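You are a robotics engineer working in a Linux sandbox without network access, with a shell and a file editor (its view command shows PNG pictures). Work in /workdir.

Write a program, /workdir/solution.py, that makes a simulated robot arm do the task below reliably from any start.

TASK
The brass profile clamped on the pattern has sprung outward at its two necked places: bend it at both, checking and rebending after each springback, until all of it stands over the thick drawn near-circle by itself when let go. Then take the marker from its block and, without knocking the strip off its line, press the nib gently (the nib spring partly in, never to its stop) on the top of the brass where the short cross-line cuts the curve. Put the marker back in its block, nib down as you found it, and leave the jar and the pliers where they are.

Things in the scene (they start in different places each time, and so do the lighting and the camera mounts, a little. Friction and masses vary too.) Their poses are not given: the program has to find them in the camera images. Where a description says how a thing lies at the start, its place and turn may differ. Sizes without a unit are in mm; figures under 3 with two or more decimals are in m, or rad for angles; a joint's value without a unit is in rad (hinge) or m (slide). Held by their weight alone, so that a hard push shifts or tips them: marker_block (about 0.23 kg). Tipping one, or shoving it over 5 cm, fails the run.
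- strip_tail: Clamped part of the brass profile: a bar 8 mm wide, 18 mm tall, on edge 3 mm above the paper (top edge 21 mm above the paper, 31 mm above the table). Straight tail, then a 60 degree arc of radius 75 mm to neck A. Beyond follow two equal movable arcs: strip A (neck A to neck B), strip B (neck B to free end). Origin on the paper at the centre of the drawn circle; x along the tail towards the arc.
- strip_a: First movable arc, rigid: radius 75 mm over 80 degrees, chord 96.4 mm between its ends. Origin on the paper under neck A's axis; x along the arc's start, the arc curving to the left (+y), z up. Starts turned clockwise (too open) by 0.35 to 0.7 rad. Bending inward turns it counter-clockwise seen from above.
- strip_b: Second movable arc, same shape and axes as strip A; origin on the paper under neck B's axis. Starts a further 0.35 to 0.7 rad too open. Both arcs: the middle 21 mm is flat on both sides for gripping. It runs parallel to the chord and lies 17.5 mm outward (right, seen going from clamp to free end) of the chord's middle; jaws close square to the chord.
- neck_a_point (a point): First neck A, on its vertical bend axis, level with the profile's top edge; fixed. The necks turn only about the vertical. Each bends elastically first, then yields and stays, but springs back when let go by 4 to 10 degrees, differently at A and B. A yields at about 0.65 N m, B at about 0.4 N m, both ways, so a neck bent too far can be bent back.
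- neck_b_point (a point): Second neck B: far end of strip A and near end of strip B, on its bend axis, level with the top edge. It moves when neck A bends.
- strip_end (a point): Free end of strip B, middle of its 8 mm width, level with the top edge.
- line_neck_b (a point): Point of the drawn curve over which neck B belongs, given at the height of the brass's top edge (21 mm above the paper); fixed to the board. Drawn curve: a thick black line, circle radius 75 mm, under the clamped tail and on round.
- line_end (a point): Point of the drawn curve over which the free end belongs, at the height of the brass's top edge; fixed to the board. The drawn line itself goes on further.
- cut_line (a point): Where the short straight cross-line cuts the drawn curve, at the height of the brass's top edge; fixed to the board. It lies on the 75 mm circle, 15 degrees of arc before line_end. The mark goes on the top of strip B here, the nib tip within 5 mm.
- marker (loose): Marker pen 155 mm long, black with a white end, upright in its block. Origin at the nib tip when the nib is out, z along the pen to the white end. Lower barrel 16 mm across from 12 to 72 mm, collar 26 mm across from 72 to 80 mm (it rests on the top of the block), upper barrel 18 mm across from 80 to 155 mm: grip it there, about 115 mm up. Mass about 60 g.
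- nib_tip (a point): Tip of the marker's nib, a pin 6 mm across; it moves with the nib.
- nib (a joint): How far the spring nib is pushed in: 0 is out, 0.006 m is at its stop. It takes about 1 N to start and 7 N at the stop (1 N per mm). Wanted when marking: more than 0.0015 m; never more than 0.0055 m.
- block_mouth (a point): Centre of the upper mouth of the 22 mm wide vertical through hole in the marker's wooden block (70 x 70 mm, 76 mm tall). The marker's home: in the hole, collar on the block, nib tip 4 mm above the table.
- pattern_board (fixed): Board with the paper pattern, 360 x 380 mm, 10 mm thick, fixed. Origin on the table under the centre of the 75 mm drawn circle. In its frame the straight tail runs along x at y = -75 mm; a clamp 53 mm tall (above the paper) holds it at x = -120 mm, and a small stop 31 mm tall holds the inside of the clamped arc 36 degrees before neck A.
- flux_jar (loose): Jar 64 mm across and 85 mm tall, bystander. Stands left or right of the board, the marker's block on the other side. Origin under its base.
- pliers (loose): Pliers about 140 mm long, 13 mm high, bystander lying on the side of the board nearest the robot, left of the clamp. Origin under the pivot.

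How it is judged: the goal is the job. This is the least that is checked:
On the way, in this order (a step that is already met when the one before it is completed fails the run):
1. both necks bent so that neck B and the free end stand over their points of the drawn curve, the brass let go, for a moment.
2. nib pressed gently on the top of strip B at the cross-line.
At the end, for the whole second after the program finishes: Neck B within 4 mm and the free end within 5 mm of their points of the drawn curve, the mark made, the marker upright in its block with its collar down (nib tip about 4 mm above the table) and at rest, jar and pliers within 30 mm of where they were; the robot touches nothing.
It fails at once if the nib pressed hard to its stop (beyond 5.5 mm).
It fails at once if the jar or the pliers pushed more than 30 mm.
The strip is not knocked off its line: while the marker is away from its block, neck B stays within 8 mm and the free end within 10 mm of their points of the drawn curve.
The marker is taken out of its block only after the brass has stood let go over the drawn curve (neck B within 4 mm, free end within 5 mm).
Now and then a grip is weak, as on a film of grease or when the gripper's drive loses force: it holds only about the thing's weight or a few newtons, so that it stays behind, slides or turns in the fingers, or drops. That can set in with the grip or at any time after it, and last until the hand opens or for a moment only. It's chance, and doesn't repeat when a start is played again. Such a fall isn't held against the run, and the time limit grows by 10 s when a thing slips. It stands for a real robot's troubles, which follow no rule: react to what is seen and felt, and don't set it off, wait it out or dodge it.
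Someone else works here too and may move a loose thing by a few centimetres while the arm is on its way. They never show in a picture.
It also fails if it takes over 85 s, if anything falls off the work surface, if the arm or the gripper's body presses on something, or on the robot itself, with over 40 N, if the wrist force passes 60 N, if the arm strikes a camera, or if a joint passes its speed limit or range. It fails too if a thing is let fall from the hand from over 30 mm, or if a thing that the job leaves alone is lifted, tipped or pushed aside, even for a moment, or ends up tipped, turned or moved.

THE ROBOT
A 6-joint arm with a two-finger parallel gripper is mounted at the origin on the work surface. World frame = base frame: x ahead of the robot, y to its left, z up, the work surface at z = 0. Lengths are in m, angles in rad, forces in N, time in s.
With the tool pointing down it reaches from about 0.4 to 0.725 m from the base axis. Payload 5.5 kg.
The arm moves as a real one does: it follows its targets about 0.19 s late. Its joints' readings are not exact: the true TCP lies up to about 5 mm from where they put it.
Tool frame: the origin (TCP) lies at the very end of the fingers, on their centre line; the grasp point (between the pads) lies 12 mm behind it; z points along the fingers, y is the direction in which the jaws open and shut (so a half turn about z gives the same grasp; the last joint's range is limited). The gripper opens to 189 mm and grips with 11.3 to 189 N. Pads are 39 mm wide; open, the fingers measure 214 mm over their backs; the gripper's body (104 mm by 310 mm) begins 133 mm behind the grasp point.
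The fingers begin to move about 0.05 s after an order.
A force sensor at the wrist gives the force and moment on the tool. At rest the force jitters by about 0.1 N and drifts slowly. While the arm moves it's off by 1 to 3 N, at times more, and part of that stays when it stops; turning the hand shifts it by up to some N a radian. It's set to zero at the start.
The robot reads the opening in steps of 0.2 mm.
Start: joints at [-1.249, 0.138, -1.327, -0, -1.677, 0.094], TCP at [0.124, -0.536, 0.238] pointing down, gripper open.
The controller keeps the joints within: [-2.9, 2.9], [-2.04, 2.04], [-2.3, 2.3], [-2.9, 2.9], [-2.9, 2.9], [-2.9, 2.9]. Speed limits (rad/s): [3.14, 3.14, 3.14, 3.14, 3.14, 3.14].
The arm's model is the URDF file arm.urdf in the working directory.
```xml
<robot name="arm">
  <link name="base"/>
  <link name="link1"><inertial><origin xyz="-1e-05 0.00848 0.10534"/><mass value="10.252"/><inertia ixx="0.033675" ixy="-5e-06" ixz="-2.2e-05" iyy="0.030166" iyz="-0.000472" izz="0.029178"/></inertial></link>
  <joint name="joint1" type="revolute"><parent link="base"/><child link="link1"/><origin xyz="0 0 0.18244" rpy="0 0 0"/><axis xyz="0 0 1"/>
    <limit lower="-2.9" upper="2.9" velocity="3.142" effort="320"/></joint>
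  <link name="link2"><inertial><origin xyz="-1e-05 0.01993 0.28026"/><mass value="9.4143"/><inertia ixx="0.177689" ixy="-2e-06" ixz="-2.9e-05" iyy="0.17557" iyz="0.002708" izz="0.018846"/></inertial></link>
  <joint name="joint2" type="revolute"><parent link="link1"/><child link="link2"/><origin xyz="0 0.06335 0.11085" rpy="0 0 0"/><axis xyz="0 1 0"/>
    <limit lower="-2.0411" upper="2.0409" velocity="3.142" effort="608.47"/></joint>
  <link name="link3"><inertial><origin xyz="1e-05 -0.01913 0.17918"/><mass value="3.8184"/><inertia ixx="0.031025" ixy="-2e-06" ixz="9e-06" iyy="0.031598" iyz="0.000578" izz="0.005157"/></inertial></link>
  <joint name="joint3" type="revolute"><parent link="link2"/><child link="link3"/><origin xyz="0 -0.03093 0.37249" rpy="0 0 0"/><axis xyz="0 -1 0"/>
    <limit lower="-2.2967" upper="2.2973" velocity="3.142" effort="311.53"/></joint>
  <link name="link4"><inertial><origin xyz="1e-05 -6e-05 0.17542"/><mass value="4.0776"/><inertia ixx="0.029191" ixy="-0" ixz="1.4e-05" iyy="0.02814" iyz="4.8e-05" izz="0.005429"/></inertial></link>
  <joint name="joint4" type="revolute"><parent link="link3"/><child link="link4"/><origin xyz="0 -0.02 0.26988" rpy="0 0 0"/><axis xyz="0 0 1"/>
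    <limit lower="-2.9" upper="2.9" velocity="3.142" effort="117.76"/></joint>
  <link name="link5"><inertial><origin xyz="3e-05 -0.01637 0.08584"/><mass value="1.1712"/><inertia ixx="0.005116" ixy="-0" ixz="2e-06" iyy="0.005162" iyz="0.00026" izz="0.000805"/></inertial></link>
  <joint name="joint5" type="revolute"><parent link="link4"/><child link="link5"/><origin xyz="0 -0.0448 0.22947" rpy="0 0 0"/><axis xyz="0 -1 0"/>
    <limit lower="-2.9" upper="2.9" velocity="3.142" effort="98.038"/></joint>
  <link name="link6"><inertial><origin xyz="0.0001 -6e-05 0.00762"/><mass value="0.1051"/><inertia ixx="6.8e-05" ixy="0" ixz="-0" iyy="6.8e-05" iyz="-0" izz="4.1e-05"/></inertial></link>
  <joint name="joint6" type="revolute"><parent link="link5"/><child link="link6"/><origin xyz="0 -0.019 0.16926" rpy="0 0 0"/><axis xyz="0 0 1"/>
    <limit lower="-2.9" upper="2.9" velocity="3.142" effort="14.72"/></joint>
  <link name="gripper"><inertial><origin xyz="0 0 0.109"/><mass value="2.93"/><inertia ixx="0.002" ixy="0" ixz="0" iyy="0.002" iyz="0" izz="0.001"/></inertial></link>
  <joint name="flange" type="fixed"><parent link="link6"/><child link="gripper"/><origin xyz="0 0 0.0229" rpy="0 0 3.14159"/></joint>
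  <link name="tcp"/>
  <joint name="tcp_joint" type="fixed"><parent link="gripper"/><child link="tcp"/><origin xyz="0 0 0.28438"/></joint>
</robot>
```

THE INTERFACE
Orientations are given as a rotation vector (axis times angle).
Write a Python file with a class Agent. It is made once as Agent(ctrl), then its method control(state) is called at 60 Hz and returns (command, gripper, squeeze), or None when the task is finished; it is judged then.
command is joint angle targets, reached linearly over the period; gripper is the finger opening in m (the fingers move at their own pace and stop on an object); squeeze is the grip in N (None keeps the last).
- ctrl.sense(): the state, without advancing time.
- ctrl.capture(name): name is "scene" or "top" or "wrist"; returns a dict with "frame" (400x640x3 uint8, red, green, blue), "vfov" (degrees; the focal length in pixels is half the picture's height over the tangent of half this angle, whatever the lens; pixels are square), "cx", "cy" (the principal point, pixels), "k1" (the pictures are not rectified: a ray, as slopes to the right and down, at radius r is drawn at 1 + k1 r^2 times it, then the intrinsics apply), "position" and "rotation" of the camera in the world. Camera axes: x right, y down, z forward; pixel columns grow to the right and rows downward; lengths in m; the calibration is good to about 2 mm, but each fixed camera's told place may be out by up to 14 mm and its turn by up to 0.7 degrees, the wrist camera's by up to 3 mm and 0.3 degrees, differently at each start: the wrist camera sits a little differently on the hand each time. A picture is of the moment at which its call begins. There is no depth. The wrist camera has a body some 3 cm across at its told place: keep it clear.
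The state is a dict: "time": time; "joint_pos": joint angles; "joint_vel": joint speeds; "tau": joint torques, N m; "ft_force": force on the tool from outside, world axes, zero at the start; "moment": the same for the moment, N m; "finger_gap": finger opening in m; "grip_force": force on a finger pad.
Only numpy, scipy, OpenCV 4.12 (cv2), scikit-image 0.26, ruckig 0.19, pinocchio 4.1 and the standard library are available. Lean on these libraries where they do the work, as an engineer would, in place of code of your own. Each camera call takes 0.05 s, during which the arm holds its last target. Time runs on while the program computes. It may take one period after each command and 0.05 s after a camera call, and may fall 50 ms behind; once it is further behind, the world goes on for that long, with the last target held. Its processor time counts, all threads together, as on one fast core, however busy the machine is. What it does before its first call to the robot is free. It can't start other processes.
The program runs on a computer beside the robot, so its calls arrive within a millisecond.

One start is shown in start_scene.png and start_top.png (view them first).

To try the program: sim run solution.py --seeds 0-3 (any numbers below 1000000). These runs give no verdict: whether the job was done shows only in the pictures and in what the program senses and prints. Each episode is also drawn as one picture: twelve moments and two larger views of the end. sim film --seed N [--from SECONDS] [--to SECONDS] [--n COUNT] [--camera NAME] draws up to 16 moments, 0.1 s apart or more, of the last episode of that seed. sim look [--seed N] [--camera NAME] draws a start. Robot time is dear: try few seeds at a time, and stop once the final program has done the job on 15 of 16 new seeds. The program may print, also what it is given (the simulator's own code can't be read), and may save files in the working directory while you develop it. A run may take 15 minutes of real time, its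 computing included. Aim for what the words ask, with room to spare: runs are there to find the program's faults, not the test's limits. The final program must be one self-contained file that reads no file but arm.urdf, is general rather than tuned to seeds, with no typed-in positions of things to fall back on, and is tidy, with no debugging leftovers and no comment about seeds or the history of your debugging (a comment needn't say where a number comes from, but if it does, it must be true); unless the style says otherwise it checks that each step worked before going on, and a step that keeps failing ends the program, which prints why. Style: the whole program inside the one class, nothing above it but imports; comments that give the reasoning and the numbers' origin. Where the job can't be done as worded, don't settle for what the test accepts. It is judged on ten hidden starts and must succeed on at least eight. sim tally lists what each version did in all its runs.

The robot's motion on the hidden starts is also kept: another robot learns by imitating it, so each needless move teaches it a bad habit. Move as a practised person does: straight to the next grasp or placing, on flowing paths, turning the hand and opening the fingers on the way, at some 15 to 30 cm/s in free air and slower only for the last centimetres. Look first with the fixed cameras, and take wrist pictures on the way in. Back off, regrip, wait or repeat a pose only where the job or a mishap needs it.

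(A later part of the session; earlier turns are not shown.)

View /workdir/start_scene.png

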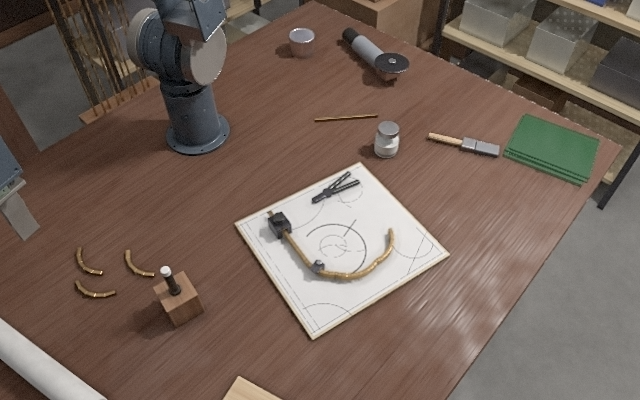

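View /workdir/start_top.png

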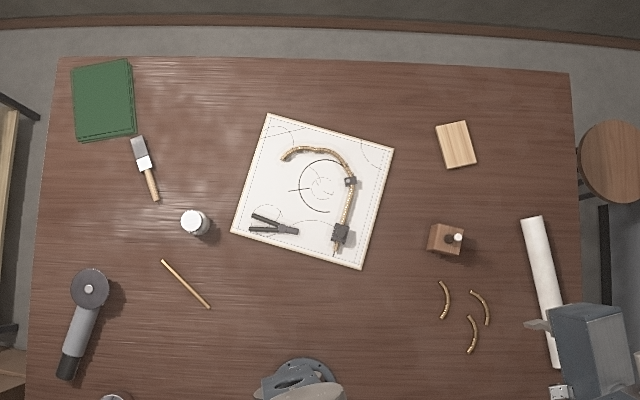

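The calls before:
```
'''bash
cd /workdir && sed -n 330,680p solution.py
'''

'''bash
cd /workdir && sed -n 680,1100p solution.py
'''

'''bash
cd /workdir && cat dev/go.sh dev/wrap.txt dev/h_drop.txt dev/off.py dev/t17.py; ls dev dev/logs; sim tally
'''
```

```text
        raise self.Failed("the marker does not go into its hole")

    def reach_hole(self, above, upright):
        """Carry the marker to the pose above(), which follows the hole and the hold as they are seen."""
        far = np.linalg.norm((above() - self.goal)[:2]) > 0.15
        arrive = yield from self.travel(above(), above()[2], speed=self.CRUISE if upright else 0.18)
        if far and upright:
            yield from self.see_brass(0.006, 0.15)      # is it still on its line?
        for _ in range(3):
            # First from a little way off, where the marker does not hide the hole, then from above.
            for early in (0.35, -0.1) if far and upright else (-0.1,):
                yield from self.until(max(arrive - early, self.done - 0.4))
                cam = self.look("wrist")
                if upright and (yield from self.see_held_pen(cam)):
                    self.wary = True
                seen = yield from self.see_hole(cam)
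                if np.linalg.norm(above() - self.goal) > 0.001:
                    self.move(above(), 0.15)
            if seen or not upright:                     # a leaning hand may not see the block's top
                yield from self.until(self.done - 0.15)
                return
            if not (yield from self.look_from_behind(lambda: self.see_hole(self.look("wrist")))):
                break
            arrive, far = self.move(above(), 0.15), False
        raise self.Failed("the marker's hole is not to be seen")

    def look_from_behind(self, see):
        """Draw back, so that the fingers no longer hide a block that has been moved, and look."""
        back = np.r_[self.polar(-0.07, self.goal[3]), 0.03, 0, 0]
        yield from self.until(self.move(self.goal + back) + 0.1)
        return (yield from see())

    def withdraw(self):
        yield from self.until(self.move(self.at_height(self.goal, self.table + self.HOVER)))
        if abs(self.goal[4]) > 0.1:
            yield from self.until(self.move(np.r_[self.home, self.goal[2:4], 0], 0.18) + 0.1)
        if not ((yield from self.see_pen_in_block()) or (yield from self.look_from_behind(self.see_pen_in_block))):
            self.lost = True
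            raise self.Slipped("the marker does not stand in its block")
        yield from self.until(self.done + 0.1)

    def check_grip(self, cam):
        if (yield from self.see_held_pen(cam)):
            raise self.Slipped("the marker has moved in the fingers")

    # -------------------------------------------------------------------------- a fallen marker

    def retrieve_pen(self):
        """Find the lost marker and, unless it stayed in its block, stand it there again."""
        self.gap, yaw = 0.09, self.goal[3]
        yield from self.until(self.now + 0.4)
        if (yield from self.see_pen_in_block()):
            self.lost = False
            return
        here, between = self.goal[:2], (self.home + self.board[:2]) / 2
        for middle, back in ((here, 0), (here, 0.1), (between, 0.1), (self.home, 0.1), (self.board[:2], 0.1)):
            yield from self.until((yield from self.travel(np.r_[middle - self.polar(back, yaw), 0, yaw, 0], 0.2)) + 0.3)
            if (yield from self.see_pen_in_block()):
                self.lost = False
                return
            lying = yield from self.see_lying_pen(middle, 0.3)
            if lying is not None and (yield from self.pick_up_pen(*lying)):
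                return
        raise self.Failed("the fallen marker could not be found and picked up")

    def pick_up_pen(self, middle, axis):
        """Grip the lying marker with the hand leaning, so that leaning the other way stands it up."""
        def heading():      # of the nib, within half a turn of the arm's own so that the wrist has room
            bearing = np.arctan2(middle[1], middle[0])
            return bearing + (np.arctan2(axis[1], axis[0]) - bearing + np.pi) % (2 * np.pi) - np.pi

        above = np.r_[middle[:2] - 0.08 * axis[:2], 0.13, heading(), 0]     # the camera is over it
        if self.rehearse([above]) is None:
            return False
        self.gap = 0.044
        yield from self.until(self.move(above) + 0.3)
        lying = yield from self.see_lying_pen(middle[:2], 0.1)
        if lying is None:
            return False
        middle, axis = lying
        plan = self.plan_pick_up(middle, axis, heading())
        if plan is None:
            return False
        grasp, yaw = plan
        yield from self.until(self.move(self.at_height(grasp, grasp[2] + 0.06), 0.18) - 0.1)
        yield from self.until(self.move(self.at_height(grasp, grasp[2] + 0.02), 0.1) + 0.3)
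        if not (yield from self.lower(grasp, 0.015, 4.0)):      # the fingers' corners have touched down
            yield from self.until(self.now + 0.3)
        width = yield from self.close(60.0)
        if not 0.014 < width < 0.02:
            self.gap = 0.044
            yield from self.until(self.now + 0.2)
            return False
        hand = self.hand()
        nib, along = hand.actInv(middle + 0.0775 * axis), hand.rotation.T @ axis
        length = (nib[2] + self.GRASP) / along[2]
        self.pen = np.array([nib[0] - length * along[0], 0, length, np.arctan2(along[0], along[2])])
        self.lost, self.wary = False, True
        yield from self.stow_pen(yaw)
        return True

    def plan_pick_up(self, middle, axis, heading):
        """The grasp pose, and the yaw at the block, that the joints can reach with least motion."""
        # Grip the upper barrel where the fingers can reach deepest beside it.
        sides = self.turn(self.grid(0, (0.015, 0.033), 0.003).reshape(-1, 2), heading)
        places = [middle + (0.0775 - height) * axis for height in (0.115, 0.102, 0.13)]
        place = max(places, key=lambda p: min(0.009, p[2] - self.ground(p[:2] + sides).max()))
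        corner = place - 0.006 * axis - [0, 0, 0.016]
        bearing = np.arctan2(self.home[1], self.home[0])
        for lean in np.radians([30, 40, 20]):
            pitch = -lean - np.arcsin(axis[2])
            edge = Rotation.from_euler("yz", [pitch, heading]).apply([0.0195, 0, 0])    # half a pad
            grasp = np.r_[corner + edge, heading, pitch]
            plans = []
            for yaw in bearing + np.radians([-130, -110, -90, -70, 70, 90, 110, 130]):
                stood = np.r_[self.home, 0.21, yaw, np.pi / 2 - lean]
                motion = self.rehearse([grasp, self.at_height(grasp, 0.21), stood, self.at_height(stood, 0.11)])
                if motion is not None:
                    plans.append((motion, yaw))
            if plans:
                return grasp, min(plans)[1]
        return None

    def ground(self, points):
        """Height of the board, brass, stop, clamp or block under these points, else of the table."""
        local = self.turn(points - self.board[:2], -self.board[3])
        x, y = local[..., 0], local[..., 1]
        angle = np.arctan2(y, x)
        curve = (np.abs(np.hypot(x, y) - self.RADIUS) < 0.005) & (angle > -np.pi / 2) & (angle < self.END)
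        tail = (np.abs(y + self.RADIUS) < 0.005) & (x > -0.17) & (x < 0)
        stop = np.linalg.norm(local - self.polar(0.07, self.NECK_A - np.radians(36)), axis=-1) < 0.014
        clamp = np.abs(local - [-0.12, -self.RADIUS]).max(-1) < 0.022
        board = (np.abs(local - self.BOARD_MIDDLE) < self.BOARD_SIZE / 2).all(-1)
        block = np.linalg.norm(points - self.home, axis=-1) < 0.036
        return self.table + np.select([block, clamp, stop, curve | tail, board], [0.076, 0.063, 0.041, 0.031, 0.01])

    def rest(self, middle, heading):
        """Middle and axis (towards the nib) of a marker that lies here with its weight lowest."""
        heights = np.arange(0, 0.156, 0.002)
        radii = np.select([heights < 0.012, heights < 0.072, heights < 0.081], [0.003, 0.008, 0.013], 0.009)
        lowest = self.ground(middle + self.polar(0.0775 - heights, heading)) + radii
        slopes = np.linspace(-0.5, 0.5, 201)
        weight_at = 0.085                   # centre of mass, from the volumes of its parts
        levels = (lowest - slopes[:, None] * (weight_at - heights)).max(1)
        slope = slopes[levels.argmin()]
        return np.r_[middle, levels.min() + slope * (weight_at - 0.0775)], np.r_[self.polar(1, heading), slope] / np.hypot(1, slope)

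    # ----------------------------------------------------------------------------------- motion
    # A move is a straight, jerk-limited leg added to those under way. Overlapping legs round the
    # corners, and a correction from a picture blends in without a stop.

    @property
    def now(self):
        return self.state["time"]

    @property
    def goal(self):
        return self.target(np.inf)

    @property
    def done(self):
        return max([self.now] + [leg.end for leg in self.legs])

    def target(self, time):
        return self.base + sum(leg.shift * self.share(leg.course, time - leg.start) for leg in self.legs)

    def move(self, pose, speed=CRUISE, end=0.0):
        """Start a leg that brings the goal to `pose`, ending no sooner than `end`; returns its end."""
        shift = pose - self.goal
        length = max(np.linalg.norm(shift[:3]), 0.17 * np.abs(shift[3:]).sum())    # 1.6 rad/s at cruise
        course = self.timing(length, speed, 0.7, end - self.now)
        self.base = self.base + sum(leg.shift for leg in self.legs if leg.end <= self.now)
        self.legs = [leg for leg in self.legs if leg.end > self.now]
        self.legs.append(SimpleNamespace(shift=shift, course=course, start=self.now, end=self.now + course.duration))
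        return self.legs[-1].end

    def travel(self, pose, height, gap=None, speed=CRUISE):
        """Rise to `height` if below it and sweep over to above `pose`; returns the time of arrival."""
        earliest = 0.0
        if self.goal[2] < height - 0.002:
            up = self.move(self.at_height(self.goal, height))
            yield from self.until(min(self.now + 0.4, up - 0.1))    # clear of what was gripped
            earliest = up + 0.4
        self.gap = gap or self.gap
        return self.move(self.at_height(pose, self.goal[2]), speed, earliest)

    def lower(self, pose, speed, limit=8.0):
        """Move down, but stop and return False on meeting something. Motion alone reads up to 3 N."""
        zero = self.force[2]
        self.move(pose, speed)
        end = self.done + 0.15
        while self.now < end:
            if self.force[2] - zero > limit:
                self.halt()
                self.base[2] += 0.0015      # the lagging arm is still sinking
                return False
            yield
        return True

    def close(self, squeeze):
        """Shut the fingers until they stop; returns their opening."""
        self.gap, self.squeeze = 0.0, squeeze
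        give_up, gaps = self.now + 1.2, []
        while self.now < give_up and (len(gaps) < 9 or gaps[-5] - gaps[-1] > 0.0003):
            yield
            gaps.append(self.state["finger_gap"])
        return gaps[-1]

    def halt(self):
        pose = self.pose()
        pose[3] += 2 * np.pi * np.round((self.target(self.now)[3] - pose[3]) / (2 * np.pi))
        self.base, self.legs = pose, []

    def until(self, time):
        while self.now < time:
            yield

    @staticmethod
    def timing(length, speed, accel, duration=0.0):
        plan, length = ruckig.InputParameter(1), max(length, 1e-4)
        plan.target_position, plan.minimum_duration = [1.0], max(0.0, duration)
        plan.max_velocity, plan.max_acceleration = [speed / length], [accel / length]
        plan.max_jerk = [8 * accel / length]
        course = ruckig.Trajectory(1)
        ruckig.Ruckig(1).calculate(plan, course)
        return course

    @staticmethod
    def share(course, elapsed):
        return course.at_time(np.clip(elapsed, 0, course.duration))[0][0]

    def hand(self, q=None):
        pin.framesForwardKinematics(self.model, self.data, np.asarray(self.state["joint_pos"] if q is None else q))
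        return self.data.oMf[self.tcp].copy()

    def pose(self):
        hand = self.hand()
        x, y, z = hand.rotation.T
        return np.r_[hand.translation, np.arctan2(y[0], -y[1]), np.arctan2(-x[2], -z[2])]

    def solve(self, pose, q):
        """Damped Newton steps from the nearby joint angles q."""
        wanted = Rotation.from_euler("xyz", [np.pi, pose[4], pose[3]]).as_matrix()
        for _ in range(3):
            hand = self.hand(q)
            error = np.r_[pose[:3] - hand.translation, pin.log3(wanted @ hand.rotation.T)]
            jac = pin.computeFrameJacobian(self.model, self.data, q, self.tcp, pin.LOCAL_WORLD_ALIGNED)
            q = q + np.linalg.solve(jac.T @ jac + 1e-5 * np.eye(6), jac.T @ error)
        return q

    def rehearse(self, poses):
        """Joint motion needed to go through these poses, or None if the arm cannot."""
        q, motion = self.q, 0.0
        for start, stop in zip([self.goal] + poses, poses):
            for pose in np.linspace(start, stop, 9)[1:]:
                before, q = q, self.solve(pose, q)
                motion += np.abs(q - before).sum()
                # The wrist stays bent, but not so far that the gripper's body nears the forearm.
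                if (np.any(np.abs(q) > self.model.upperPositionLimit - 0.06) or not 0.4 < abs(q[4]) < 2.1
                        or np.linalg.norm(self.hand(q).translation - pose[:3]) > 0.002):
                    return None
        return motion

    # --------------------------------------------------------------------------------- geometry

    @staticmethod
    def turn(points, angle):
        c, s = np.cos(angle), np.sin(angle)
        return np.stack([c * points[..., 0] - s * points[..., 1], s * points[..., 0] + c * points[..., 1]], -1)

    @staticmethod
    def polar(radius, angle):
        return np.stack([radius * np.cos(angle), radius * np.sin(angle)], -1)

    @staticmethod
    def lift(points, height):
        return np.concatenate([points, np.full(points.shape[:-1] + (1,), height)], -1)

    @staticmethod
    def at_height(pose, z):
        return np.r_[pose[:2], z, pose[3:]]

    @staticmethod
    def grid(middle, reach, step):
        counts = np.round(np.broadcast_to(np.divide(reach, step), 2))
        return middle + step * np.stack(np.meshgrid(*(np.arange(-n, n + 1) for n in counts), indexing="ij"), -1)

    @property
    def table(self):
        """The table's height as the joint readings have it."""
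        return self.board[2] - self.PAPER

    def on_board(self, points, height, board=None):
        board = self.board if board is None else board
        return self.lift(points, height) @ Rotation.from_euler("zxy", board[3:]).as_matrix().T + board[:3]

    def arc(self, necks, places):
        """Where, on the board, the brass is that belongs at these places on the circle."""
        points = self.polar(self.RADIUS, places)
        for neck, angle in ((self.NECK_B, necks[1]), (self.NECK_A, necks[0])):
            pivot = self.polar(self.RADIUS, neck)
            points = pivot + self.turn(points - pivot, angle * (places > neck))
        return points

    def misfit(self):
        """Distances of neck B and the free end from their points of the drawn curve."""
        places = np.array([self.NECK_B, self.END])
        return np.linalg.norm(self.arc(self.necks, places) - self.polar(self.RADIUS, places), axis=1)

    def spot(self, above=0.0):
        """The middle of the strip's top at the cross-line."""
        return self.on_board(self.arc(self.necks, np.array([self.CUT])), self.BRASS_TOP + above)[0]

    def grip_pose(self, necks):
        """Jaws on strip B's flat, camera towards neck B, fingertips 7.5 mm above the paper."""
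        point = self.arc(necks, np.array([self.GRIP]))[0] - self.polar(self.RADIUS - self.JAW_RADIUS, self.GRIP + necks.sum())
        return np.r_[self.board[:2] + self.turn(point, self.board[3]), self.board[2] + 0.0075, self.board[3] + necks.sum(), 0]

    def gripped_necks(self):
        """The neck angles that the hand's measured pose implies, and the direction of A's chord."""
        pose = self.pose()
        heading = pose[3] - self.board[3]
        a, b = self.polar(self.RADIUS, np.array([self.NECK_A, self.NECK_B]))
        jaws = self.turn(pose[:2] - self.board[:2], -self.board[3])
        chord = jaws + self.turn(b - self.polar(self.JAW_RADIUS, self.GRIP), heading) - a
        first = np.arctan2(*chord[::-1]) - np.arctan2(*(b - a)[::-1])
        return np.array([first, heading - first]), self.turn(chord / np.linalg.norm(chord), self.board[3])

    def pen_points(self, pen, heights=0.0, radii=0.0, angles=0.0):
        """Points of the marker's surface in the tool frame; by default its nib."""
        x, y, length, turn = pen
        flat = self.turn(np.stack(np.broadcast_arrays(radii * np.cos(angles), length - heights), -1), -turn)
        return np.stack(np.broadcast_arrays(x + flat[..., 0], y + radii * np.sin(angles), flat[..., 1] - self.GRASP), -1)

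    def nib(self, hand):
        return hand.act(self.pen_points(self.pen))

    def pen_pose(self, nib, yaw):
        """The pose that holds the marker upright with its nib at this point."""
        axes = Rotation.from_euler("xyz", [np.pi, self.pen[3], yaw])
        return np.r_[nib - axes.apply(self.pen_points(self.pen)), yaw, self.pen[3]]

    def standing_pen(self, cam):
        """The marker at home, as seen from a hand that points down."""
        return np.r_[cam.hand.actInv(np.r_[self.home, self.table + self.PEN_HOME]) + [0, 0, self.GRASP], 0]

    # ---------------------------------------------------------------------------------- cameras

    def look(self, name):
        """A picture with its calibration, and the mask `clear` of what the hand does not hide."""
        self.state = self.ctrl.sense()
```

```text
        self.state = self.ctrl.sense()
        hand, gap = self.hand(), self.state["finger_gap"]
        shot = self.ctrl.capture(name)
        self.state = self.ctrl.sense()
        image = shot["frame"].astype(np.float32)
        cam = SimpleNamespace(
            image=image, clear=np.ones(image.shape[:2], np.float32), hand=hand, gap=gap, k1=shot["k1"],
            focal=len(image) / 2 / np.tan(np.radians(shot["vfov"]) / 2), centre=np.array([shot["cx"], shot["cy"]]),
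            place=np.array(shot["position"]), axes=Rotation.from_rotvec(shot["rotation"]).as_matrix())
        if name == "wrist":
            cam.place += hand.rotation @ self.mount[:3]
            cam.axes = pin.exp3(hand.rotation[:, 2] * self.mount[3]) @ cam.axes
            for side in (-1, 1):
                finger = [[x, side * (gap / 2 + y), z] for x in (-0.022, 0.022)
                          for y, z in ((-0.001, 0.002), (0.015, 0.002), (-0.001, -0.095), (0.025, -0.095))]
                outline = self.project(cam, self.from_hand(cam, finger)).round().astype(np.int32)
                cv2.fillConvexPoly(cam.clear, cv2.convexHull(outline), 0)
            cam.clear[264:] = 0             # the gripper's slides and body fill these rows
        return cam

    @staticmethod
    def from_hand(cam, points):
        return np.asarray(points) @ cam.hand.rotation.T + cam.hand.translation

    @staticmethod
    def project(cam, points):
        local = (points - cam.place) @ cam.axes
        # Far outside the picture the lens model would fold points back into it, hence the clip.
        slope = np.clip(local[..., :2] / np.maximum(local[..., 2:], 1e-3), -1.4, 1.4)
        return slope * (1 + cam.k1 * (slope ** 2).sum(-1, keepdims=True)) * cam.focal + cam.centre

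    @staticmethod
    def sample(image, pixels):
        where = np.ascontiguousarray(pixels, np.float32).reshape(len(pixels), -1, 2)
        return cv2.remap(image, where, None, cv2.INTER_LINEAR).reshape(pixels.shape[:-1] + image.shape[2:])

    def plan_view(self, cam, image, cells, height):
        """The picture as it falls on a level grid."""
        return self.sample(image, self.project(cam, self.lift(cells, height)))

    def ring_mean(self, image, step, inner, outer):
        distance = np.linalg.norm(self.grid(0, outer, step), axis=-1)
        kernel = np.float32((distance >= inner) & (distance <= outer))
        return cv2.filter2D(image, -1, kernel / kernel.sum())

    @staticmethod
    def peak(profiles, ticks):
        """Sub-pixel place and height of each profile's peak; height 0 if it lies at an end."""
        best, height = profiles.argmax(1), profiles.max(1)
        weight = np.maximum(profiles - height[:, None] / 2, 0) * (np.abs(np.arange(len(ticks)) - best[:, None]) < 5)
        return weight @ ticks / (weight.sum(1) + 1e-9), height * (best > 0) * (best < len(ticks) - 1)

    def dark_line(self, profiles, ticks):
        offset, height = self.peak(profiles, ticks)
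        return offset, height > 0.05

    def falling_edge(self, profiles, ticks):
        offset, height = self.peak(profiles[:, :-2] - profiles[:, 2:], ticks[1:-1])
        return offset, height > 0.08

    def yellow_band(self, profiles, ticks):
        slope = profiles[:, 2:] - profiles[:, :-2]
        (rise, up), (fall, down) = self.peak(slope, ticks[1:-1]), self.peak(-slope, ticks[1:-1])
        return (rise + fall) / 2, (np.minimum(up, down) > 2.5) & (fall - rise > 4)

    def fit(self, cam, model, guess, spread, feature, probe, windows):
        """Pull a model's curves onto a feature image; returns its parameters and the inliers.

        model(x) gives points of the curves, and points a little further along. probe finds the
        feature across each curve, within a window of pixels. Each round is one reweighted
        Gauss-Newton step, quick enough to take on the move, with `guess` +- `spread` as prior.
        """
        x = guess.copy()
        for window in windows:
            points, ahead = model(x)
            pixels = self.project(cam, points)
            along = self.project(cam, ahead) - pixels
            normal = along[:, ::-1] * [-1, 1] / (np.linalg.norm(along, axis=1, keepdims=True) + 1e-9)
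            ticks = np.arange(-window, window + 0.1, 0.5)
            offset, good = probe(self.sample(feature, pixels[:, None] + ticks[:, None] * normal[:, None]), ticks)
            good &= self.sample(cam.clear, (pixels + offset[:, None] * normal)[:, None])[:, 0] > 0.99
            slopes = np.stack([100 * ((self.project(cam, model(x + d)[0]) - pixels) * normal).sum(1)
                               for d in np.diag(spread / 100)], 1)
            step = np.zeros(len(x))
            for scale in (window, 1.5, 0.7, 0.5):
                weighted = slopes.T * good / (1 + ((slopes @ step - offset) / scale) ** 2) ** 2
                step = np.linalg.solve(weighted @ slopes + np.eye(len(x)), weighted @ offset + (guess - x) / spread)
            x = x + step * spread
        return x, good & (np.abs(slopes @ step - offset) < 1.2)

    def calibrate_mount(self, cam):
        """The wrist camera sits up to 3 mm from its told place. The wide open red pads show where."""
        # Outline of a pad's red part, in mm from the fingertip's inner edge, fitted to pictures.
        ring = np.array([[17.5, 0, -4], [-17.5, 0, -4], [-17.5, 0, -47.7],
                         [-17.5, 2.6, -47.7], [17.5, 2.6, -47.7], [17.5, 2.6, -4]]) / 1000 + [0, cam.gap / 2, 0]
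        shares = np.linspace(0.2, 0.8, 8)[:, None]
        curves = [np.vstack([(ring[i] + (shares + side * further) * (ring[i + 1] - ring[i])) * [1, side, 1]
                             for side in (-1, 1) for i in (0, 1, 3, 4)]) for further in (0, 0.01)]
        eye = cam.hand.actInv(cam.place)

        def model(mount):                   # moving the camera is moving the pads the other way
            roll = pin.exp3(np.array([0, 0, mount[3]]))
            return [self.from_hand(cam, eye + (points - eye - mount[:3]) @ roll) for points in curves]

        red = cam.image @ np.float32([1, -2, 1]) / np.sqrt(cam.image.sum(2) + 30)
        cam.clear[:] = 1
        self.mount, good = self.fit(cam, model, np.zeros(4), np.array([0.002, 0.002, 0.001, 0.002]),
                                    red, self.falling_edge, (8, 5, 4))
        if good.mean() < 0.4:
            raise self.Failed("the finger pads are not to be seen in the wrist picture")

    # ------------------------------------------------------------------ seeing the board and brass

    def find_board(self, cam):
        """Match the board's bright outline anywhere in reach. Its clamp side faces the robot."""
        step = 0.008
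        cells, around = self.grid(np.array([0.55, 0.0]), 0.45, step), self.grid(0, 0.27, step)
        white = self.plan_view(cam, cam.image.min(2), cells, self.PAPER)
        matches = []
        for yaw in np.arange(-0.75, 0.76, 0.05):
            outside = (np.abs(self.turn(around, -yaw)) - self.BOARD_SIZE / 2).max(-1) / step
            rim = np.float32(-outside * np.exp(-outside ** 2 / 2))
            _, score, _, (j, i) = cv2.minMaxLoc(cv2.matchTemplate(white, rim - rim.mean(), cv2.TM_CCORR))
            matches.append((score, yaw, *cells[i + len(around) // 2, j + len(around) // 2]))
        _, yaw, *middle = max(matches)
        return np.r_[middle - self.turn(self.BOARD_MIDDLE, yaw), self.PAPER, yaw, 0, 0]

    def search_necks(self, cam, guess, reach):
        """The neck angles that put most of the strip on yellow (green minus blue ignores the pads)."""
        yellow = cv2.GaussianBlur(cam.image[..., 1] - cam.image[..., 2], (0, 0), 1.5) * cam.clear
        trials = self.grid(guess, reach, 0.02).reshape(-1, 2)
        points = self.arc(trials.T[..., None], np.linspace(self.NECK_A + 0.1, self.END - 0.05, 30))
        return trials[self.sample(yellow, self.project(cam, self.on_board(points, self.BRASS_BAND))).mean(1).argmax()]

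    def pattern(self, further):
        """Points of the circle, the cross-line and the border, moved `further` along their lines."""
        lines = [(self.polar(0.05, self.CUT), self.polar(0.1, self.CUT), 20)]
        lines += [((-0.16, y), (0.13, y), 30) for y in self.BORDER_Y]
        lines += [((x, -0.12), (x, 0.19), 30) for x in self.BORDER_X]
        circle = self.polar(self.RADIUS, np.radians(np.linspace(-20, 198, 80)) + further)
        return np.vstack([circle] + [np.linspace(a, b, n) + further * np.subtract(b, a) for a, b, n in lines])

    def see_brass(self, board_reach, neck_reach, cam=None):
        """Update the board and the necks from one wrist picture; returns whether both were seen.

        Both come from the same picture, so the misfit does not depend on the joint readings.
        The yields keep the arm supplied with targets meanwhile.
        """
        cam = cam or self.look("wrist")
        grey, yellow = cam.image[..., 1], cam.image[..., 1] - cam.image[..., 2]
        paper = cv2.morphologyEx(grey, cv2.MORPH_CLOSE, np.ones((5, 5)))
        ink = (1 - grey / (paper + 1)) * (cv2.dilate(yellow / (grey + 10), np.ones((5, 5))) < 0.15)
        curves = self.pattern(0), self.pattern(0.01)
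        shifts = self.grid(0, board_reach, max(0.002, board_reach / 15)).reshape(-1, 1, 2)
        pixels = self.project(cam, self.on_board(curves[0][::2], 0) + self.lift(shifts, 0))
        shift = shifts[self.sample(cv2.GaussianBlur(ink, (0, 0), 1.5) * cam.clear, pixels).sum(1).argmax(), 0]
        yield
        board, good = self.fit(cam, lambda b: [self.on_board(points, 0, b) for points in curves],
                               np.r_[self.board[:2] + shift, self.board[2:4], 0, 0],
                               np.array([0.004, 0.004, 0.002, 0.03, 0.003, 0.003]), ink, self.dark_line, (5, 3, 3))
        if good.sum() < 45:                 # some 90 are in view even with the hand down on the strip
            return False
        self.board = board
        yield
        necks = self.search_necks(cam, self.necks, neck_reach)
        yield
        places = np.radians(np.r_[-24:46:2, 56:127:2])      # both arcs, without their ends
        cam.clear = cv2.erode(cam.clear, np.ones((7, 7)))   # the whole band must be in view
        necks, good = self.fit(cam, lambda k: [self.on_board(self.arc(k, places + d), self.BRASS_BAND) for d in (0, 0.01)],
                               necks, np.full(2, 0.1), yellow, self.yellow_band, (12, 10))
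        if min(good[places < self.NECK_B].sum(), good[places > self.NECK_B].sum()) < 12:
            return False
        self.necks = necks
        return True

    # ------------------------------------------------------------------------- seeing the marker

    def find_pen(self, cam, middle, reach, step):
        """Where a small colourless disc, 155 mm up, stands over a dark collar on wood; or None."""
        cells = self.grid(middle, reach, step)
        end = self.plan_view(cam, cam.image, cells, self.table + 0.155)
        end = np.log(np.maximum(1.7 * end[..., 2] - 0.7 * end[..., 0], 0) + 25)    # grey outshines lit wood
        wood = self.plan_view(cam, cam.image[..., 0] - cam.image[..., 2], cells, self.table + 0.078)
        circle = np.abs(np.linalg.norm(self.grid(0, 0.018, step), axis=-1) - 0.016) < step / 2
        around = (cv2.dilate(cv2.blur(end, (2, 2)), np.uint8(circle)) + self.ring_mean(end, step, 0.013, 0.019)) / 2
        white = self.ring_mean(end, step, 0, 0.007) - around
        collar = (self.ring_mean(wood, step, 0.019, 0.031) - self.ring_mean(wood, step, 0, 0.011)) / 40
        score = np.maximum(white - 0.15, 0) * np.maximum(collar, 0)
        return cells[np.unravel_index(score.argmax(), score.shape)] if score.max() > 0.08 else None

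    def see_pen_in_block(self):
        """Update home from the standing marker, which may have been moved some centimetres."""
        cam = self.look("wrist")
        found = self.find_pen(cam, self.home, 0.1, 0.002)
        if found is None:
            return False
        self.home = found
        yield
        pen = self.standing_pen(cam)
        if np.linalg.norm(pen[:2]) < 0.04:  # RIMS holds for a marker about under the fingers
            self.home = cam.hand.act(self.pen_points(self.centre_pen(cam, pen, 0.004)))[:2]
        return True

    def score_pens(self, cam, pens, rims):
        """How well each marker pose has edges on its rims, a bright end and a dark collar."""
        heights, radii, angles = np.hstack([[np.full(n, height), np.full(n, radius), np.radians(np.linspace(*arc, n))]
                                            for height, radius, arc, n in rims])
        # In linear light a blurred edge stays in its place, whatever is behind it.
        light = cv2.GaussianBlur((cam.image[:310] / 255) ** 2, (0, 0), 0.7)
        level = cv2.blur(light.sum(2), (9, 9))

        def at(image, *where):
            return self.sample(image, self.project(cam, self.from_hand(cam, self.pen_points(pens.T[..., None], *where))))

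        change = at(light, heights, radii + 0.0008, angles) - at(light, heights, radii - 0.0008, angles)
        edges = np.sqrt(np.abs(change).sum(-1) / (at(level, heights, radii, angles) + 0.02)).mean(1)
        fan = np.radians([-40, -20, 0, 20, 40])
        end, collar = at(light, 0.155, 0.003, 4 * fan).sum(-1), at(light, 0.076, 0.0088, fan).sum(-1)
        return edges + 0.05 * np.log((end + 0.02) / (collar + 0.02)).mean(1)

    def centre_pen(self, cam, pen, reach):
        """Shift an upright marker sideways until its white end fits."""
        for span, step in ((reach, 0.001), (0.001, 0.0002)):
            shifts = self.grid(0, span, step).reshape(-1, 2)
            pens = pen + np.c_[shifts, 0 * shifts]
            pen = pens[self.score_pens(cam, pens, self.RIMS[:3]).argmax()]
        return pen

    def see_held_pen(self, cam):
        """Return whether the marker has slid or turned in the fingers, and if so update its hold."""
        def best(pen, reach, step):
            slips = self.grid(0, reach, np.array(step)).reshape(-1, 2)
            pens = pen + np.c_[0 * slips, slips]
            # It slides up only when pressed; without this bound, clutter below can pass for its end.
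            pens = pens[pens[:, 2] > self.pen[2] - self.pushed - 0.003]
            score = self.score_pens(cam, pens, self.RIMS) - 0.2 * np.abs(pens[:, 3] - self.pen[3])
            return pens[score.argmax()], score.max()

        pen, _ = best(self.pen, (0.044, 0.26), (0.002, 0.02))
        yield
        pen, moved = best(pen, (0.003, 0.03), (0.0005, 0.005))
        yield
        _, unmoved = best(self.pen, (0.002, 0.02), (0.0005, 0.005))     # the scatter seen in trials
        if moved < unmoved + 0.03:
            return False
        self.pen = pen
        return True

    def see_hole(self, cam):
        """Update home from the empty hole, a dark disc in wood; returns whether it was seen."""
        height, step = self.table + self.BLOCK_TOP, 0.002
        cells = self.grid(self.home, 0.09, step)
        red = np.log(cam.image[..., 0] + 15)
        top = self.plan_view(cam, red, cells, height)
        wood = self.plan_view(cam, cam.image[..., 0] - cam.image[..., 2], cells, height)
        dark = self.ring_mean(top, step, 0.012, 0.016) - self.ring_mean(top, step, 0, 0.01)
        score = np.maximum(dark, 0) * np.clip(self.ring_mean(wood, step, 0.013, 0.03) / 50, 0, 1)
        yield
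        around = np.linspace(2 * np.pi, 0, 40, endpoint=False)
        hole, good = self.fit(cam, lambda c: [self.lift(c + self.polar(0.011, around - d), height) for d in (0, 0.01)],
                              cells[np.unravel_index(score.argmax(), score.shape)], np.full(2, 0.005),
                              red, self.falling_edge, (4, 3))
        if score.max() < 0.2 or good.sum() < 14:        # from above, the marker hides half the rim
            return False
        self.home = hole
        return True

    def see_lying_pen(self, middle, reach):
        """Middle and axis of the fallen marker within `reach` of `middle`, or None."""
        cam, step = self.look("wrist"), 0.003
        shade = np.log(cam.image.mean(2) + 10)
        cells, around, level = self.grid(middle, reach, step), self.grid(0, 0.07, step), self.table + 0.025
        view = self.plan_view(cam, shade, cells, level)
        # Keep dark things between 9 and 39 mm wide, and take the best bar of the barrel's length.
        dark = cv2.morphologyEx(cv2.morphologyEx(view, cv2.MORPH_CLOSE, np.ones((3, 3))), cv2.MORPH_BLACKHAT, np.ones((13, 13)))
        dark = np.minimum(dark, 0.6) * self.plan_view(cam, cam.clear, cells, level)
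        bars = []
        for heading in np.linspace(0, np.pi, 36, endpoint=False):
            bar = np.float32((np.abs(self.turn(around, -heading)) < [0.065, 0.007]).all(-1))
            _, score, _, (j, i) = cv2.minMaxLoc(cv2.filter2D(dark, -1, bar / bar.sum(), borderType=cv2.BORDER_CONSTANT))
            bars.append((score, heading, *cells[i, j]))
        _, heading, *centre = max(bars)
        yield
        # Steps from light to dark, each as (along, across) outside and inside, in mm from the middle:
        # the barrels' sides, the white end, the barrel's shoulder, the nib's sides.
        steps = [(a, s * 11, a, s * 6) for a in np.r_[-60:-5:9, 12:62:8] for s in (-1, 1)]
        steps += [(-69, c, -62, c) for c in (-5, -2, 0, 0, 2, 5)] + [(69, s * 6, 62, s * 6) for s in (-1, 1)]
        steps += [(a, s * 7, a, 0) for a in (70, 72, 74) for s in (-1, 1)]
        steps = np.reshape(steps, (-1, 2)) / 1000
        found = []
        for heading in (heading, heading + np.pi):      # which end is the nib?
            point = np.r_[centre, level]
            for span, fine in ((0.018, 0.002), (0.006, 0.001), (0.002, 0.0005)):
                # One picture gives no depth, but the marker must rest on what is known to be there.
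                rested, axis = self.rest(point[:2], heading)
                point = cam.place + (point - cam.place) * (rested[2] - cam.place[2]) / (point[2] - cam.place[2])
                shifts, turns = self.lift(self.grid(0, span, fine).reshape(-1, 1, 2), 0), np.linspace(-6, 6, 9) * span
                scores = []
                for turn in turns:
                    model = np.c_[self.turn(steps * [np.hypot(*axis[:2]), 1], heading + turn), steps[:, 0] * axis[2]]
                    values = self.sample(shade, self.project(cam, point + shifts + model))
                    scores.append(np.clip(values[:, ::2] - values[:, 1::2], -0.8, 0.8).mean(1))
                i, j = np.unravel_index(np.argmax(scores), np.shape(scores))
                point, heading = point + shifts[j, 0], heading + turns[i]
                yield
            found.append((np.max(scores), heading, *point[:2]))
        score, heading, *centre = max(found)
        return self.rest(np.array(centre), heading) if score > 0.25 else None
```

```text
#!/bin/bash
cd /workdir; cat solution.py dev/wrap.txt $2 > dev/logged.py; sim run dev/logged.py --seeds $1

import pickle as _pk
_Base = Agent
class _Ctrl:
    def __init__(s, c): s.c=c; s.f=None; s.buf=[]
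    def sense(s): return s.c.sense()
    def capture(s, n):
        st=s.c.sense(); d=s.c.capture(n)
        if s.f is None:
            name='%04d'%(int(abs(d['position'][0])*1e6)%10000); print('LOG',name); s.f=open('/workdir/dev/logs/%s.pkl'%name,'wb')
        s.put(dict(d,name=n,st=st)); return d
    def put(s,x):
        s.buf.append(x)
        if s.f:
            for b in s.buf: _pk.dump(b,s.f)
            s.f.flush(); s.buf=[]
class Agent(_Base):
    def __init__(s, ctrl):
        np.set_printoptions(precision=4,suppress=True,linewidth=170)
        super().__init__(_Ctrl(ctrl))
    def control(s, st):
        r=super().control(st)
        s.ctrl.put(dict(st,pose=s.pose(),cmd=s.target(s.now),gap=s.gap,q=s.q))
        return s.hook(r,st)
    def hook(s,r,st): return r
    PLAN={'3590':(9,0,6.0),'1406':(1.5,.4,4),'4547':(1.35,.4,4),'9040':(2.2,.4,4),'2377':(5.2,.4,4),'0201':(.45,.4,4)}
    t_g=None
    def hook(s,r,st):
        if r is None: return r
        when,dur,s.PRESS=s.PLAN[s.ctrl.f.name[-8:-4]]
        if s.t_g is None and s.pen is not None: s.t_g=s.now
        if s.t_g is not None and when<s.now-s.t_g<when+dur: return r[0],.0185,r[2]
        return r
import sys,pickle,glob,time,numpy as np,cv2
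sys.path.insert(0,'/workdir'); np.set_printoptions(precision=4,suppress=True,linewidth=170)
from solution import Agent
class Fake:
    def __init__(s,p): s.p=p
    def sense(s): return s.p['st']
    def capture(s,n): return s.p
def run(g):
    t=time.process_time(); m=0
    try:
        while True:
            next(g); m=max(m,time.process_time()-t); t=time.process_time()
    except StopIteration as e: return e.value
def T(f,*a):
    t=time.process_time(); r=f(*a); print('  [%s %.0f ms]'%(getattr(f,'__name__',''),1000*(time.process_time()-t))); return r
def load(n):
    f=open('/workdir/dev/logs/%s.pkl'%n,'rb'); P=[];L=[]
    while True:
        try: x=pickle.load(f)
        except Exception: break
        (P if 'frame' in x else L).append(x)
    return P,L
def sheet(P,fn,k=3,crop=(slice(None),slice(None)),z=1):
    I=[]
    for p in P:
        im=cv2.resize(p['frame'][crop][...,::-1],None,fx=z,fy=z,interpolation=cv2.INTER_CUBIC); cv2.putText(im,'%.2f'%p['st']['time'],(5,20),0,.6,(0,255,0),2); I.append(im)
    while len(I)%k: I.append(I[0]*0)
    cv2.imwrite(fn,np.vstack([np.hstack(I[i:i+k]) for i in range(0,len(I),k)]))
def dump(L,a,b,n=6):
    for l in [l for l in L if a<=l['time']<=b][::n]:
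        print('%.2f'%l['time'],(l['pose'][:3]*1000).round(1),'%.1f'%np.degrees(l['pose'][3]),((l['cmd']-l['pose'])[:3]*1000).round(1),l['ft_force'].round(1),l['moment'].round(2),'%.1f %.0f'%(l['finger_gap']*1000,l['grip_force']))
from off import *
import io,contextlib
def setup(name):
    P,L=load(name); c=Fake(P[0]); A=Agent(c)
    top=A.look('top'); A.board=A.find_board(top); A.necks=A.search_necks(top,np.full(2,-.525),.25); A.home=A.find_pen(top,A.board[:2],(.27,.57),.003)
    c.p=P[1]; A.calibrate_mount(A.look('wrist')); c.p=P[2]; run(A.see_brass(.044,.25)); return P,L,c,A
def spy(f,*a,names=()):
    out={}
    def tr(fr,ev,arg):
        if ev=='return' and fr.f_code.co_name==f.__name__: out.update({n:fr.f_locals.get(n) for n in names})
    sys.setprofile(tr); r=f(*a); r=run(r) if hasattr(r,'send') else r; sys.setprofile(None); return r,out
if __name__=='__main__':
  I=[]
  for name in ('1406','9040','2377','4547','0201','3590'):
    P,L,c,A=setup(name); p=[p for p in P if p['name']=='wrist'][-1]; c.p=p; cam=A.look('wrist'); A.q=p['st']['joint_pos']; A.base=A.pose()
    r,o=spy(A.see_lying_pen,A.goal[:2],.3,names=('found','bars')); print(name,r,[round(f[0],2) for f in o['found']],max(o['bars'])[0])
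    r2,o=spy(A.find_pen,cam,A.home,.1,.002,names=('score',)); print('   in block',r2,o['score'].max())
    im=cv2.resize(p['frame'][60:260,170:470,::-1],None,fx=3,fy=3,interpolation=cv2.INTER_CUBIC)
    if r is not None:
        m,ax=r
        for h,col in((0,(0,0,255)),(.012,(0,255,0)),(.076,(0,255,0)),(.143,(0,255,0)),(.155,(255,0,0))):
            cv2.circle(im,tuple(((A.project(cam,m+(.0775-h)*ax)-[170,60]+.5)*3).astype(int)),3,col,-1)
        b=np.arctan2(m[1],m[0]); hd=b+(np.arctan2(ax[1],ax[0])-b+np.pi)%(2*np.pi)-np.pi
        print('   plan',T(A.plan_pick_up,m,ax,hd))
    I.append(im)
  cv2.imwrite('pics/a.png',np.vstack([np.hstack(I[i:i+2]) for i in (0,2,4)]))
dev:
go.sh
h_drop.txt
h_press.txt
k.py
logged.py
logs
off.py
p0.py
p1.py
s0_0_938.pkl
s1_0.479.pkl
s1_0.509.pkl
s1_0.585.pkl
t1.py
t10.py
t11.py
t12.py
t13.py
t14.py
t15.py
t16.py
t17.py
t2.py
t3.py
t4.py
t5.py
t6.py
t7.py
t8.py
t9.py
v.py
v1.py
v2.py
wrap.txt

dev/logs:
0201.pkl
1406.pkl
2377.pkl
3590.pkl
4547.pkl
7305.pkl
8410.pkl
9040.pkl
version 1, dev/p0.py: 1 runs, on seeds 0; peak wrist force 0 N, highest fall 0 mm, largest shift of a thing to be left alone 0 mm
version 2, dev/p1.py: 3 runs, on seeds 0-2; peak wrist force 6 N, highest fall 0 mm, largest shift of a thing to be left alone 0 mm
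version 3, dev/logged.py: 1 runs, on seeds 0; peak wrist force 18 N, highest fall 0 mm, largest shift of a thing to be left alone 0 mm
version 4, dev/logged.py: 6 runs, on seeds 3-8; peak wrist force 22 N, highest fall 1 mm, largest shift of a thing to be left alone 0 mm
version 5, dev/logged.py: 2 runs, on seeds 4-5; peak wrist force 26 N, highest fall 0 mm, largest shift of a thing to be left alone 0 mm
version 6, dev/logged.py: 1 runs, on seeds 9; peak wrist force 22 N, highest fall 1 mm, largest shift of a thing to be left alone 0 mm
version 7, dev/logged.py: 5 runs, on seeds 0,3,5-6,9; peak wrist force 30 N, highest fall 74 mm, largest shift of a thing to be left alone 0 mm
version 8, dev/logged.py: 2 runs, on seeds 3,7; peak wrist force 28 N, highest fall 71 mm, largest shift of a thing to be left alone 0 mm
The program as it stands hasn't run.
```

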